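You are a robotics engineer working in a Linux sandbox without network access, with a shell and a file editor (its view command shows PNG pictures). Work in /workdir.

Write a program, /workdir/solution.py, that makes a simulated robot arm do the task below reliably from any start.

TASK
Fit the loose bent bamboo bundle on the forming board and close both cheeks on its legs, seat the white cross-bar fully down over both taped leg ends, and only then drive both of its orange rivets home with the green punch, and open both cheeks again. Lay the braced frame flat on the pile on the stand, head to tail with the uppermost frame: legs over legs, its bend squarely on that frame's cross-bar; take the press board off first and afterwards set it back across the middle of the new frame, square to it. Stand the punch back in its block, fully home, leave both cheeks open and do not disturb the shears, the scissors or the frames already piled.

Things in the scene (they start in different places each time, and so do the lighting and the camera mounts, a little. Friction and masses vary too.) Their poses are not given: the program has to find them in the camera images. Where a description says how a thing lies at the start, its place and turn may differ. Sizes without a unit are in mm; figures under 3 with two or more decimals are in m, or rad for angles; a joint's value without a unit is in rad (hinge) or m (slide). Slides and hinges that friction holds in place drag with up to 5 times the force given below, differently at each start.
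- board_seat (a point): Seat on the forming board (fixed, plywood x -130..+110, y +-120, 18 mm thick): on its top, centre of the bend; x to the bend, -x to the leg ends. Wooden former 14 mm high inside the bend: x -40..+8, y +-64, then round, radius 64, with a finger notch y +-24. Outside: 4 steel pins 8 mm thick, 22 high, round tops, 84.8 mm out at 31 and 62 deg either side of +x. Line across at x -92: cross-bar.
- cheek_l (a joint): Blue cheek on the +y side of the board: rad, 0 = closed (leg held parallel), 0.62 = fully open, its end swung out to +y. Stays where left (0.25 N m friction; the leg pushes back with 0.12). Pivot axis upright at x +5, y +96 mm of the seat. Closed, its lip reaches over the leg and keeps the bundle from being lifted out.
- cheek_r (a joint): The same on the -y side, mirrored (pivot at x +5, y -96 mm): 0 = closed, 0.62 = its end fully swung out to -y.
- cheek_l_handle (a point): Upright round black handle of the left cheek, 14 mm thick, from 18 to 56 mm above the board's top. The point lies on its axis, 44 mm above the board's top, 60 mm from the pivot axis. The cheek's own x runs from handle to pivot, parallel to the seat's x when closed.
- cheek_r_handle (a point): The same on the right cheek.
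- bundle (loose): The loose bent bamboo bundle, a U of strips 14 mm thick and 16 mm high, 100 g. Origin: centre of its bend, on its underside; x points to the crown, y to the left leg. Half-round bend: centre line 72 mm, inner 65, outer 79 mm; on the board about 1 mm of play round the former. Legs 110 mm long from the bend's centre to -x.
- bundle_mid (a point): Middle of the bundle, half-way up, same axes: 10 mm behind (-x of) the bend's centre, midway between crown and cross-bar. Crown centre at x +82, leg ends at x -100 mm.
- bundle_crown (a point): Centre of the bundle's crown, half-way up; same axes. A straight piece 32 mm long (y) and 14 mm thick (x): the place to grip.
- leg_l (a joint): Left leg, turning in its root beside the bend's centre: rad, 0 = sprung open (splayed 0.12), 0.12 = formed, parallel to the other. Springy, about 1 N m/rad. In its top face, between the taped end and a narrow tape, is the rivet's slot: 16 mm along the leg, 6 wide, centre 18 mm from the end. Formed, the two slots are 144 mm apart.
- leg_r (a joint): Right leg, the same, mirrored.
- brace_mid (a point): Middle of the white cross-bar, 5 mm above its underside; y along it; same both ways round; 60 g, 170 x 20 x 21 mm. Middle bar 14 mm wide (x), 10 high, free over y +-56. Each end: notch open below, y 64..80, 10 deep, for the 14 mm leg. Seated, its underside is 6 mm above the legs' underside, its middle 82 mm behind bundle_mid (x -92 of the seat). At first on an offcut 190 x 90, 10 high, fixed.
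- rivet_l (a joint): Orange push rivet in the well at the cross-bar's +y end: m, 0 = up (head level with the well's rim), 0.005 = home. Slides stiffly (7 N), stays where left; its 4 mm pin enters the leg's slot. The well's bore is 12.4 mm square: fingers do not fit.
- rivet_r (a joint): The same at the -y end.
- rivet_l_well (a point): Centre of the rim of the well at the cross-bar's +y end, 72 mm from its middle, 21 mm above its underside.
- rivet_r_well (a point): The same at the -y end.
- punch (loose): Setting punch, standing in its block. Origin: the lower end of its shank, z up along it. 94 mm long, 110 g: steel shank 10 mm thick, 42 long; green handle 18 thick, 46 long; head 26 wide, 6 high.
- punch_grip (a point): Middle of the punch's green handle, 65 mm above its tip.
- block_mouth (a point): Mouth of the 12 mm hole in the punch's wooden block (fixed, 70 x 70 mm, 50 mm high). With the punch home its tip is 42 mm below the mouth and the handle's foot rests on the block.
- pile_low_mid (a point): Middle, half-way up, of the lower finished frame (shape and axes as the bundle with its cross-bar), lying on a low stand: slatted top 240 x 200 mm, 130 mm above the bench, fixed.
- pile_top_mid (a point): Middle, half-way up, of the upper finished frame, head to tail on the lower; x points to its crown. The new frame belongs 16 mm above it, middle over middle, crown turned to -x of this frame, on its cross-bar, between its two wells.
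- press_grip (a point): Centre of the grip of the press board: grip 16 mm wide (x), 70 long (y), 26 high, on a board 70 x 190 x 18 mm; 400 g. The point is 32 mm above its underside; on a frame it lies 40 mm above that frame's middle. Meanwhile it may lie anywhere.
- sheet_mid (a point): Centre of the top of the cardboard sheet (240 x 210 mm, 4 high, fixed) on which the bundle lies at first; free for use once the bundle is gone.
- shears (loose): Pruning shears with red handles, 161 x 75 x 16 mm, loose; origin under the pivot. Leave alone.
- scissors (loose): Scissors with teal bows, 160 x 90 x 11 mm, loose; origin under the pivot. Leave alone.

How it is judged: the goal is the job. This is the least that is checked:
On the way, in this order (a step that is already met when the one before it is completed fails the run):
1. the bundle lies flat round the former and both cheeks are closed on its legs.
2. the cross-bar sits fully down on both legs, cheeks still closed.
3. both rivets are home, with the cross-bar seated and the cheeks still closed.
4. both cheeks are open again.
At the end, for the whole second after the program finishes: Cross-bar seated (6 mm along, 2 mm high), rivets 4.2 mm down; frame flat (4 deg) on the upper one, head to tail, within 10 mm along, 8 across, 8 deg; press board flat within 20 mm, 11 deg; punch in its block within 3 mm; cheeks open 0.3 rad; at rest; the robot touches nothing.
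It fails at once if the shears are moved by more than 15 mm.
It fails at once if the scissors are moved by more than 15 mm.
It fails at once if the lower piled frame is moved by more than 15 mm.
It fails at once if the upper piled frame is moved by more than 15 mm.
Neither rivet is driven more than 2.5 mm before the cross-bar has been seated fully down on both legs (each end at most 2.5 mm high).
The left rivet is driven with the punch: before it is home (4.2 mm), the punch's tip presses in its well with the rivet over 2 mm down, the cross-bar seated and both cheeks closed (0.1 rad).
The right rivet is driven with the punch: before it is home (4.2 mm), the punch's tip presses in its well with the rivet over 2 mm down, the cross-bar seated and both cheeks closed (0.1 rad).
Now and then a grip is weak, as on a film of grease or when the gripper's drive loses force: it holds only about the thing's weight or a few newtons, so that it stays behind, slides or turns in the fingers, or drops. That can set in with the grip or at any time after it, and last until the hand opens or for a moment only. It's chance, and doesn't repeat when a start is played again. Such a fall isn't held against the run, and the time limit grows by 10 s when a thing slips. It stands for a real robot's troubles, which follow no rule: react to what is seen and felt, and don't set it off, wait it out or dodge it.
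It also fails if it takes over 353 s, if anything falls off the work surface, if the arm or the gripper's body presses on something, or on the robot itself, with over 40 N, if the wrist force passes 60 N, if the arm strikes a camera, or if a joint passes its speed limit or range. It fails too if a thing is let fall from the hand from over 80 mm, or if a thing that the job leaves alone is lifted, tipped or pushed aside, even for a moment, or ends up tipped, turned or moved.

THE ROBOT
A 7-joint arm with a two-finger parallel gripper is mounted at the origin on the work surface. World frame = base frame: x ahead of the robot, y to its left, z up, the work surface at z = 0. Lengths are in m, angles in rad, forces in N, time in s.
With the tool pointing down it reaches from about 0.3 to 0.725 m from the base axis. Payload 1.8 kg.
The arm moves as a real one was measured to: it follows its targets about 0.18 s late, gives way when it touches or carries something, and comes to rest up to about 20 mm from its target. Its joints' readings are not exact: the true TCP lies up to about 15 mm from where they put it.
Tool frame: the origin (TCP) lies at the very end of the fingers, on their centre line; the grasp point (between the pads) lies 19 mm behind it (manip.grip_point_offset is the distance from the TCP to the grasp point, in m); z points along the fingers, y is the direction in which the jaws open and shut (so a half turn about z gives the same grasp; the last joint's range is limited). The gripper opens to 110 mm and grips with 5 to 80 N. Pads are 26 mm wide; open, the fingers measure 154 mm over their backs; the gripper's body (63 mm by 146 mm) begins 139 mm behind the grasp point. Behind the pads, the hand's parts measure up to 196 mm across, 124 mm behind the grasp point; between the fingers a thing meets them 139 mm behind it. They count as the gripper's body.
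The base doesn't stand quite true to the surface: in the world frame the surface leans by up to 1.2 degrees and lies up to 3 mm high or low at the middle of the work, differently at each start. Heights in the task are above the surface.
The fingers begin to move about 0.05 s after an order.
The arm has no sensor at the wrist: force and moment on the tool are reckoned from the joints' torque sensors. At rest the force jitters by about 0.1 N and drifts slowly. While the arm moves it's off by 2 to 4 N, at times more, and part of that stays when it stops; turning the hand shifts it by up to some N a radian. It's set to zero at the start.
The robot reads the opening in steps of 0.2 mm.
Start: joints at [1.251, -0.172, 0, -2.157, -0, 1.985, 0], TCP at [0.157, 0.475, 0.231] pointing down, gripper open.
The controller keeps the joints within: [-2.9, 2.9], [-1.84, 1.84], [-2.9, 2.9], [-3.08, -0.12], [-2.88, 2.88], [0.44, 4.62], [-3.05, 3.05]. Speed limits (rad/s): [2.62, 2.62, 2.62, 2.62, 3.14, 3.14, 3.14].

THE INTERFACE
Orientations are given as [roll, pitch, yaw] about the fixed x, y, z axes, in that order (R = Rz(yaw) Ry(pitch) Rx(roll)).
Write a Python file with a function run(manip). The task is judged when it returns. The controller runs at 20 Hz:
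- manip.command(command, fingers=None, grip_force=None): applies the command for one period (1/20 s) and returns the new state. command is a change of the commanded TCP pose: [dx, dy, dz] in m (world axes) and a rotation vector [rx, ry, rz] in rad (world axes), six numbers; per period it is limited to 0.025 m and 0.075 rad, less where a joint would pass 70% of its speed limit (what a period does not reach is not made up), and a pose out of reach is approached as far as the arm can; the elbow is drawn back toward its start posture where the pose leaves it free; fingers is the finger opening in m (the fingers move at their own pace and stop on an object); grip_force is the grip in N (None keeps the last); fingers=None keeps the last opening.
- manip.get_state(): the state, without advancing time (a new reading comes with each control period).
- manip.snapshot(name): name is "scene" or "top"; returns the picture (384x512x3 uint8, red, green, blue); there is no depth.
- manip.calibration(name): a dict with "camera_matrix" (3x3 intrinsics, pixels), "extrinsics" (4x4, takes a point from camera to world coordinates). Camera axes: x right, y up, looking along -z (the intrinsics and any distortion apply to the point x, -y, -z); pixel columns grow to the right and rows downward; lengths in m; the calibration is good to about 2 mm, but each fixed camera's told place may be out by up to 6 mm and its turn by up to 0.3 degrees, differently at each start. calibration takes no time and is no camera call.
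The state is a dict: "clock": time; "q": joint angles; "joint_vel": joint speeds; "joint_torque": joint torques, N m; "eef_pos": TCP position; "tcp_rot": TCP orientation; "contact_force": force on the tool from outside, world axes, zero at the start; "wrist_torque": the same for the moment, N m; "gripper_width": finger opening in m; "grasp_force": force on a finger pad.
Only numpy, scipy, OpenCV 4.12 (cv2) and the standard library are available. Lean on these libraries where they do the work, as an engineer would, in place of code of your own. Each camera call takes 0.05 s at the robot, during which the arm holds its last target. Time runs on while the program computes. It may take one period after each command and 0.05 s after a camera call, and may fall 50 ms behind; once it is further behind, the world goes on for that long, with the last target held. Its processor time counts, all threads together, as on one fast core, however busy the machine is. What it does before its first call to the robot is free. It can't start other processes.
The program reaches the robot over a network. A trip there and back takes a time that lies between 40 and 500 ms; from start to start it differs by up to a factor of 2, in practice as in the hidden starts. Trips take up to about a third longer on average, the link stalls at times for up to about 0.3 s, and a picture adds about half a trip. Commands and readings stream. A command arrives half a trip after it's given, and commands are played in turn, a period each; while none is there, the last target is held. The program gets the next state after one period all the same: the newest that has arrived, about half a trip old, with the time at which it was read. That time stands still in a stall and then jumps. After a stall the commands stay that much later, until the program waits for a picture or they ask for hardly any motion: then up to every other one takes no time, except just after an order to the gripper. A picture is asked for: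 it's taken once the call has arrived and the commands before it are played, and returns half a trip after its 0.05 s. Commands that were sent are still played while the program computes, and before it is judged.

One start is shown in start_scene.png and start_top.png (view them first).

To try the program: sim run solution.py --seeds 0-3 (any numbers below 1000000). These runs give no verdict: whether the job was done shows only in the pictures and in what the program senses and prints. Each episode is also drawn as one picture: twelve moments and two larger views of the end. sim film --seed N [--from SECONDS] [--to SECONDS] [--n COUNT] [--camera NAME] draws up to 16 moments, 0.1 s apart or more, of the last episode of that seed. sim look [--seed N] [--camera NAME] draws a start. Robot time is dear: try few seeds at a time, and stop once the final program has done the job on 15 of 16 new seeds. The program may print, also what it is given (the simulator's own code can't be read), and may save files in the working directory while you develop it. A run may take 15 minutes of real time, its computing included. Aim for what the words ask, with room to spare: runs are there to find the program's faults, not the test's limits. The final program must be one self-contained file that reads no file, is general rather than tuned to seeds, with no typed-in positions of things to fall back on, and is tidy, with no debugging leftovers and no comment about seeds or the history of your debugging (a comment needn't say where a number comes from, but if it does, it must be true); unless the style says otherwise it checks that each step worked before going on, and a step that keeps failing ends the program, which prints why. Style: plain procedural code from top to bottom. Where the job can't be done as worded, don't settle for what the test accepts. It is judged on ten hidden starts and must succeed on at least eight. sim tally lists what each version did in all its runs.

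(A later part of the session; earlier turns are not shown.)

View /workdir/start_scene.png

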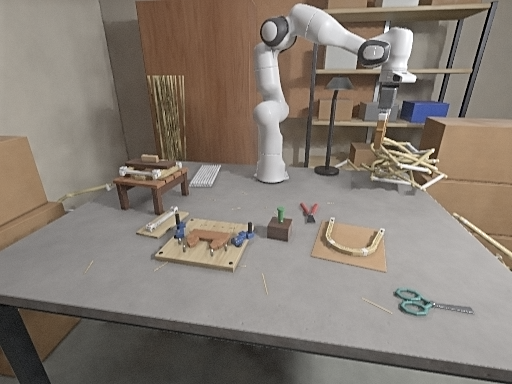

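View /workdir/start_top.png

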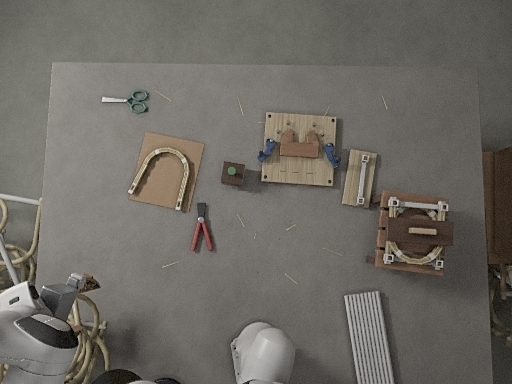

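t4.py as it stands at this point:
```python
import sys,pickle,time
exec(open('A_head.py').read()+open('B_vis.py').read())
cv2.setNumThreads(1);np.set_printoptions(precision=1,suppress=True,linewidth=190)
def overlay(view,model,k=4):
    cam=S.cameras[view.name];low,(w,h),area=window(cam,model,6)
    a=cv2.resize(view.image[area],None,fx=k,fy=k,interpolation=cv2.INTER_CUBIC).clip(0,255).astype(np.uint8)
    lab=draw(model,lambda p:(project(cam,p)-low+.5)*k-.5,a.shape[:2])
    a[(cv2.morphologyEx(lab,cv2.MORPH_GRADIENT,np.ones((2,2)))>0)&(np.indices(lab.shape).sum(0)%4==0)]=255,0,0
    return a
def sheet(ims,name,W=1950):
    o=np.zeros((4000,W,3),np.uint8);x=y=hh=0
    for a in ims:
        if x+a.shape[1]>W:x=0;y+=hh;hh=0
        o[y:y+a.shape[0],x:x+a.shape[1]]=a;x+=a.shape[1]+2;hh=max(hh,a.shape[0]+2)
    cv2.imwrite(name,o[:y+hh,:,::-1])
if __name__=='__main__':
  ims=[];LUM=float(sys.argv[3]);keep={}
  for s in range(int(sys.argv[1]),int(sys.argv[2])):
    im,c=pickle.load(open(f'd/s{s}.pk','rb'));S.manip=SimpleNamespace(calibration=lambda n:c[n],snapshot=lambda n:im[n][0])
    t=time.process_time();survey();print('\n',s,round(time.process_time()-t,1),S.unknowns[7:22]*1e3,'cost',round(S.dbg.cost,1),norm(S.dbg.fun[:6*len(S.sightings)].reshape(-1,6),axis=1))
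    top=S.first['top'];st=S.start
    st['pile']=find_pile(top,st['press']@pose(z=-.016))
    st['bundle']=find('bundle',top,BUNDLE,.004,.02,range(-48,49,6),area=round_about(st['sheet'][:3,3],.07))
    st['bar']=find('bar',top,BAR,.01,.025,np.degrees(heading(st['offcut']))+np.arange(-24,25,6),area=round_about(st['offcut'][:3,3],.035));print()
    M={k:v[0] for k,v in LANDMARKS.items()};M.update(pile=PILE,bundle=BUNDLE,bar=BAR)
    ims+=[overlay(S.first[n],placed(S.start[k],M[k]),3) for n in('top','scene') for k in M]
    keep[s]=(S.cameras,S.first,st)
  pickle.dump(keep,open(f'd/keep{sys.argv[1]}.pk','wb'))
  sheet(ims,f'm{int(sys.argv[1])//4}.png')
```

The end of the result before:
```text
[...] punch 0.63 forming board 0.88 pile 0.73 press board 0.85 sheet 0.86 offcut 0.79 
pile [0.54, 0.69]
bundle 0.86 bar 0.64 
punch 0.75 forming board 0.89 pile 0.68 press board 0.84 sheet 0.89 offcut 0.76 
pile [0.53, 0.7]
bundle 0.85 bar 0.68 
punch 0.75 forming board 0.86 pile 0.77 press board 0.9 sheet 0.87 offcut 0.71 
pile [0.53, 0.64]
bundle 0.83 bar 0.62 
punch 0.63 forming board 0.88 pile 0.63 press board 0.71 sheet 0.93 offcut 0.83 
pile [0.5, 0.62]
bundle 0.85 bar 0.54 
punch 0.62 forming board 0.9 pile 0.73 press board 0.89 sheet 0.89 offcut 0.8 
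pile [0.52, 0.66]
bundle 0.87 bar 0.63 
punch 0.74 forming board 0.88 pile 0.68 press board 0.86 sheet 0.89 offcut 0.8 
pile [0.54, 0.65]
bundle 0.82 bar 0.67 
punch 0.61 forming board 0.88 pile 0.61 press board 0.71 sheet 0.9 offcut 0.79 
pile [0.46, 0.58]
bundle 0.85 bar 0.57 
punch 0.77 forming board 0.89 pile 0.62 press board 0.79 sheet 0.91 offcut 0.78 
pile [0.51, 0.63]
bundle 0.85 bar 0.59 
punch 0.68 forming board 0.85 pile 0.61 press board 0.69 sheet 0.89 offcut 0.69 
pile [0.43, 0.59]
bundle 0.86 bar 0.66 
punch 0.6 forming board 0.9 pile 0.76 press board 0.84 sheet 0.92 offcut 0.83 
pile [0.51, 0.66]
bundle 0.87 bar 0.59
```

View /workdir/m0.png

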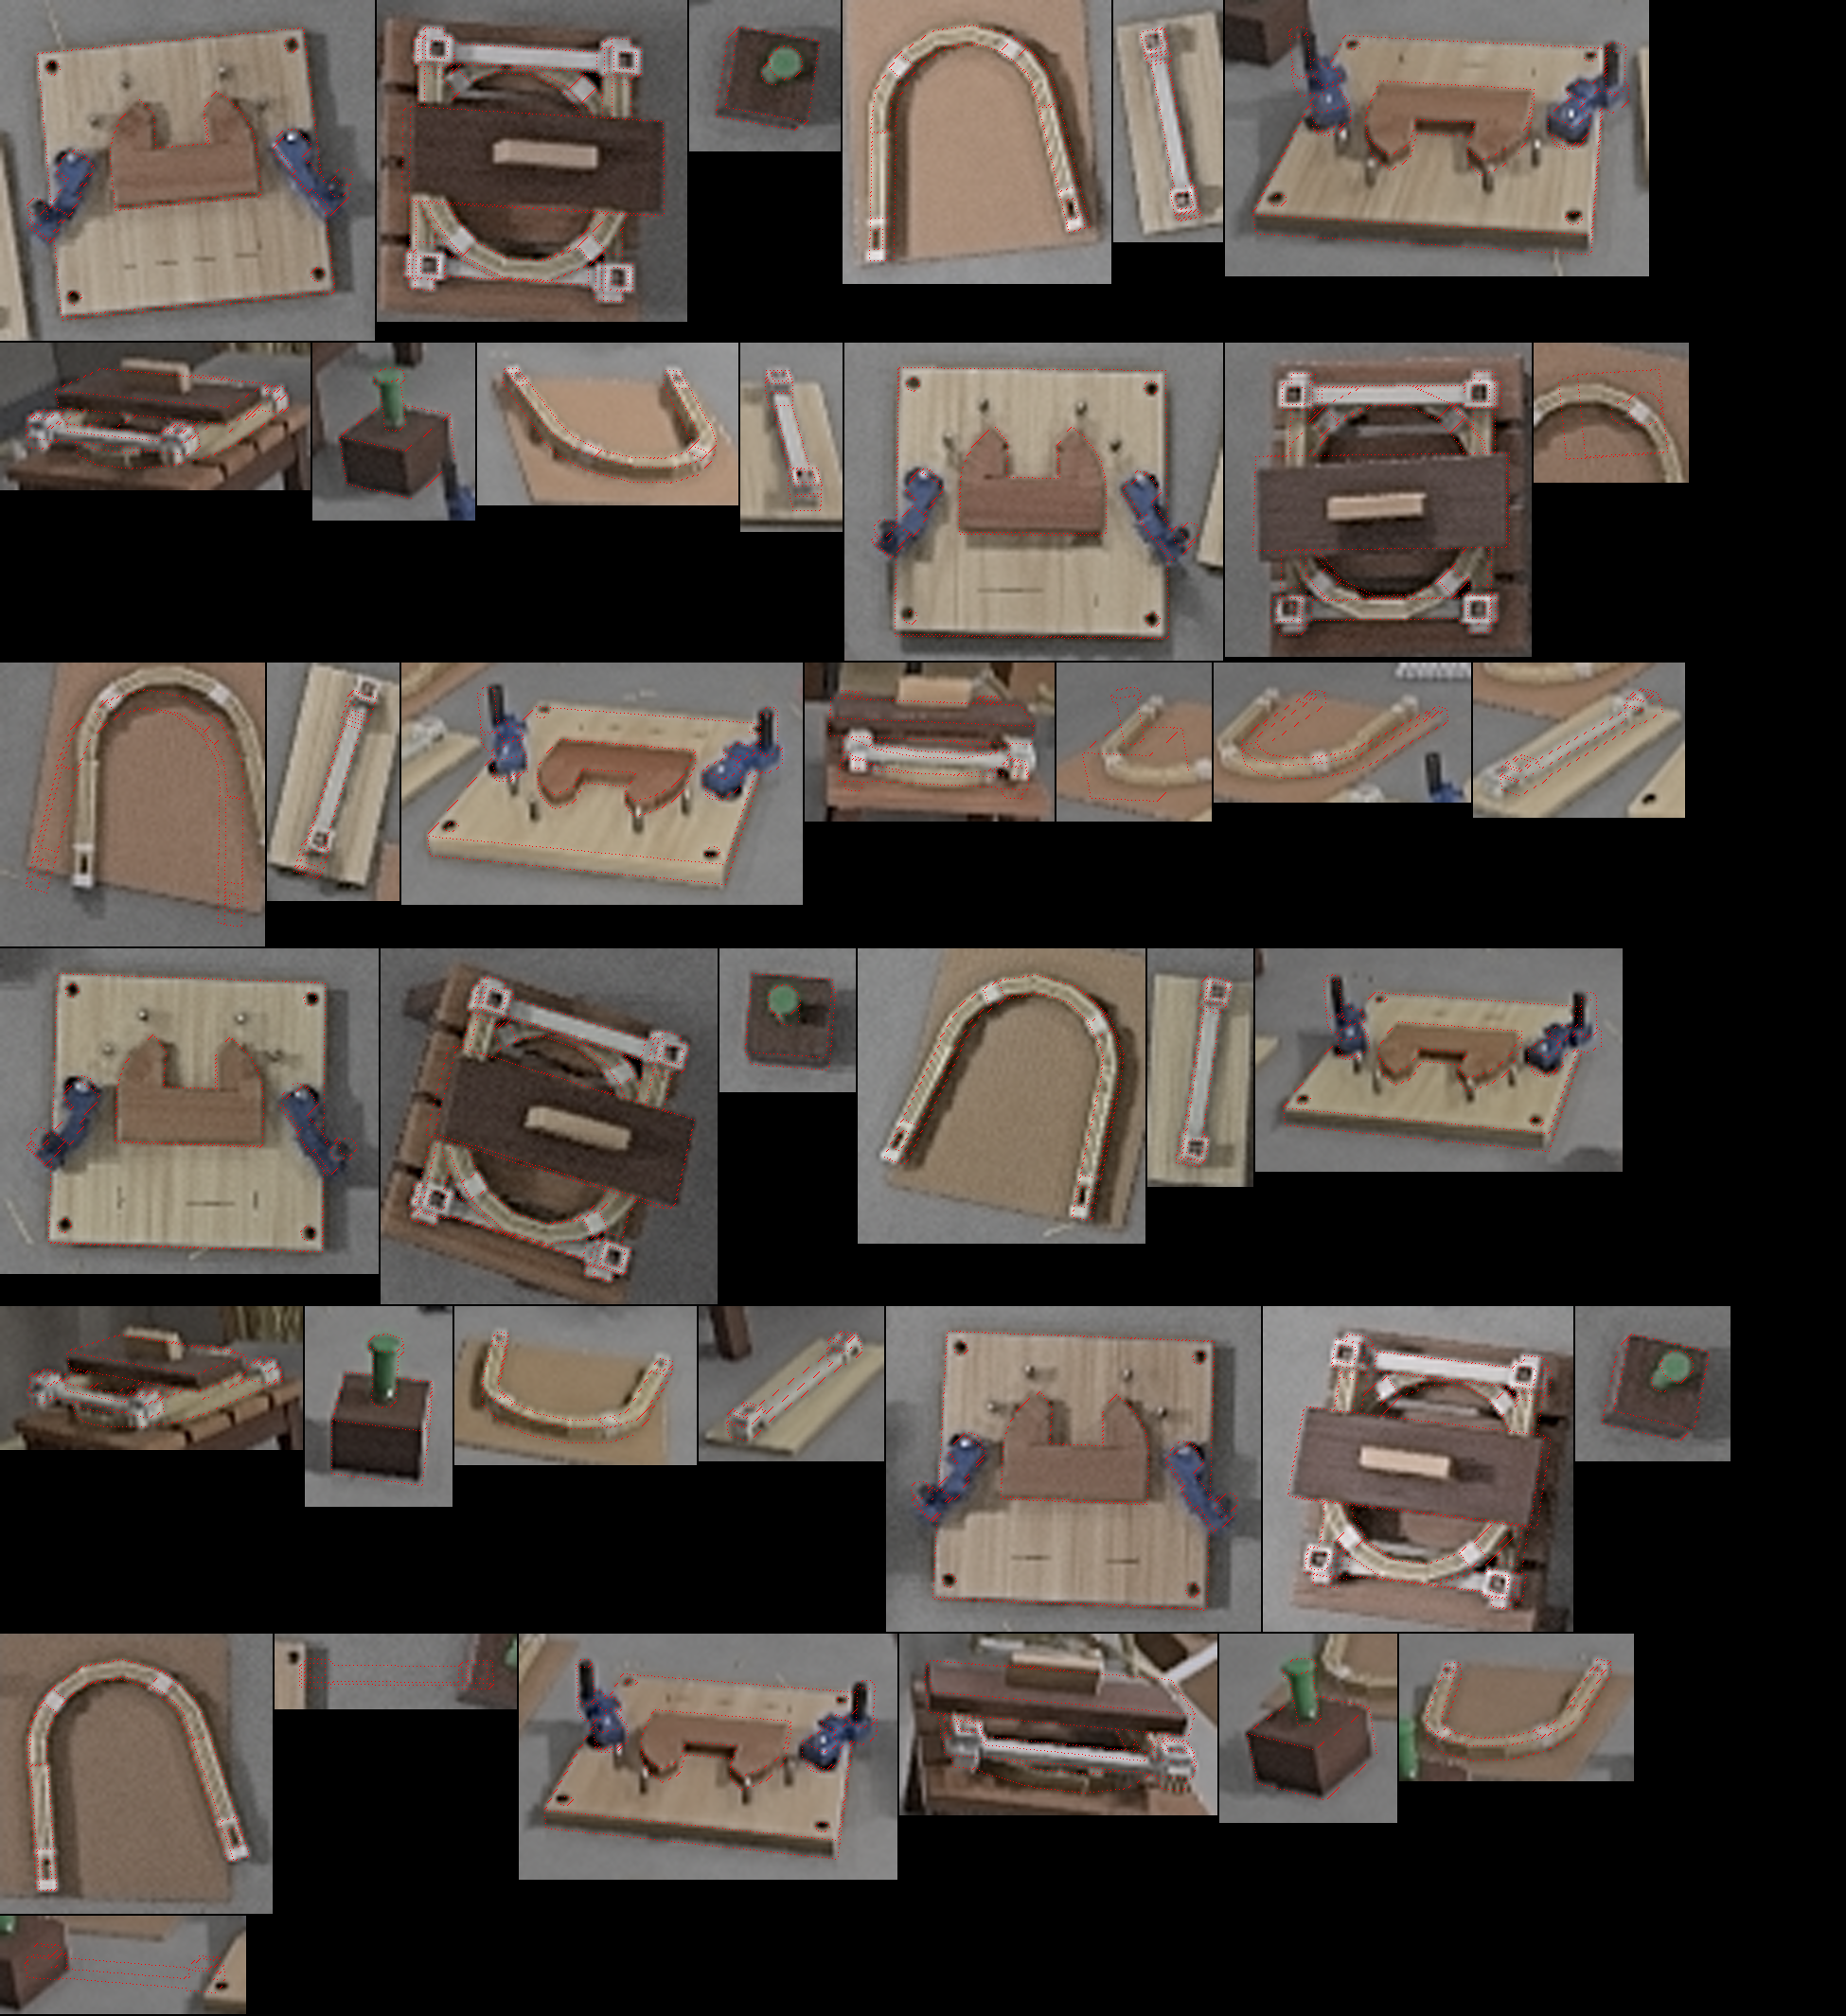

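```bash
cd /workdir; cat > t5.py <<'E'
exec(open('t4.py').read().split("if __name__")[0])
LUM=1;ims=[]
for s in (0,1,3):
    im,c=pickle.load(open(f'd/s{s}.pk','rb'));S.manip=SimpleNamespace(calibration=lambda n:c[n],snapshot=lambda n:im[n][0]);survey()
    for name,src,mount,seen,W in S.sightings:
        T=S.cameras[name][1]@inverse(seen)@inverse(mount)
        if name=='scene' or src in('sheet',):ims.append(overlay(S.first[name],placed(T,LANDMARKS[src][0]),6))
        print(name,src,difference(inverse(seen),inverse(S.cameras[name][1])@S.start[src]@mount)*1e3,np.sqrt(np.diag(inverse(W.T@W)))*1e3)
sheet(ims,'m0.png')
E
python3 t5.py
```

View /workdir/m0.png

```text
punch 0.77 forming board 0.89 pile 0.74 press board 0.89 sheet 0.89 offcut 0.77 top board [-0.1 -0.4  4.7  2.1 -8.4 -2.1] [ 0.3  0.3 15.1 11.2 11.5  2.1]
top block [ 0.8 -0.2  2.7 -6.1  6.3  5.3] [ 0.3  0.3 15.7 29.8 29.8  7.9]
top sheet [ -2.3   0.4   6.3  -3.2  -4.  -16.6] [ 0.3  0.4 15.1 13.4 13.   2.7]
top offcut [ 0.8  0.3 -3.5  9.8 27.6 -1.3] [ 0.3  0.4 15.2 17.6 17.1  4. ]
top press [ 6.2  0.3 15.5 19.3 18.8 -7.4] [ 0.3  0.3 15.3 17.3 17.8  4.1]
scene board [-0.   1.1 -1.6  1.2 -8.1  2.8] [ 0.3  0.3 15.  10.7 10.8  2. ]
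scene block [ -1.7   1.6  10.  -19.8  -9.7  18.1] [ 0.4  0.4 15.3 30.9 33.8  9.2]
scene sheet [  1.6   3.    7.1  -3.  -74.1 -32.5] [ 0.3  0.3 15.1 12.6 12.8  2.7]
scene offcut [1.1 3.5 5.4 6.2 2.1 7.1] [ 0.3  0.3 15.1 16.1 16.1  3.8]
scene press [-2.1  0.6  6.8 -8.  -2.4 -5.5] [ 0.5  0.3 16.3 17.8 25.7  6.4]
punch 0.6 forming board 0.89 pile 0.62 press board 0.82 sheet 0.94 offcut 0.82 top board [-0.2  0.   3.1 34.8  4.8  9.3] [ 0.3  0.3 15.  10.8 11.1  2. ]
top block [ -2.1  -1.1  13.8 -22.1 -15.8  13.2] [ 0.3  0.3 15.8 29.9 29.8  9.4]
top sheet [  1.5  -0.3   4.1 -23.4 -16.2  -6.5] [ 0.3  0.3 15.1 13.5 13.4  2.7]
top offcut [ 0.3  0.2  1.5  0.6  7.4 -4.5] [ 0.3  0.3 15.1 16.4 18.7  3.7]
top press [ -1.    0.9   5.2 -16.3  -4.3   2.6] [ 0.3  0.3 15.2 18.2 16.8  4.7]
scene board [-3.5  3.2 23.7 12.5 15.9  6.7] [ 0.3  0.3 15.1 10.9 11.3  2.4]
scene block [  2.3   1.8  11.6 -27.3  14.4  12.8] [ 0.3  0.3 15.1 30.2 30.1  5.8]
scene sheet [ -0.9  -3.    7.3   7.8 -10.6  -6.2] [ 0.5  0.3 16.  13.  13.4  3. ]
scene offcut [ 2.1  1.2 -7.8 19.2  4.9  7.2] [ 0.4  0.3 15.9 16.4 17.4  3.8]
scene press [ 5.1 -4.6 11.3 -1.9  1.1  9.8] [ 0.5  0.4 16.4 20.8 56.3  5.6]
punch 0.72 forming board 0.89 pile 0.67 press board 0.82 sheet 0.89 offcut 0.64 top board [ 0.  -0.5  4.5 18.1  6.7 -0.3] [ 0.3  0.3 15.  11.4 11.5  2.1]
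top block [ 2.4 -1.1  8.1 -6.3  7.4  5.6] [ 0.3  0.3 15.4 29.7 29.9  8.3]
top sheet [ -0.8   0.2  -2.3   6.  -14.    4.5] [ 0.4  0.5 15.6 18.7 17.9  3.8]
top offcut [ 1.3  0.3 -6.  -8.5  9.4 18.4] [ 0.4  0.6 15.7 18.9 19.   5.9]
top press [ -5.9  -1.5  17.   36.4  -0.4 -12.2] [ 0.3  0.3 15.1 16.  16.3  3.3]
scene board [-0.1  0.3  6.8  5.8  1.  -2.1] [ 0.3  0.3 15.1 10.8 11.2  2.2]
scene block [ -5.    1.9  14.4 -19.5  -0.4  12.5] [ 0.3  0.4 15.2 30.9 31.6  8.4]
scene sheet [ -1.2   0.3   1.7 -12.5 -14.5   1. ] [ 0.5  0.4 15.4 13.  13.9  3.3]
scene offcut [18.5  7.7 -3.   9.5 -2.1 30. ] [ 1.1  1.4 17.4 22.  22.5 10.4]
scene press [ 6.5 -0.1 13.2 -2.5  4.7 -7.6] [ 0.4  0.3 15.4 17.9 19.8  3.7]
```

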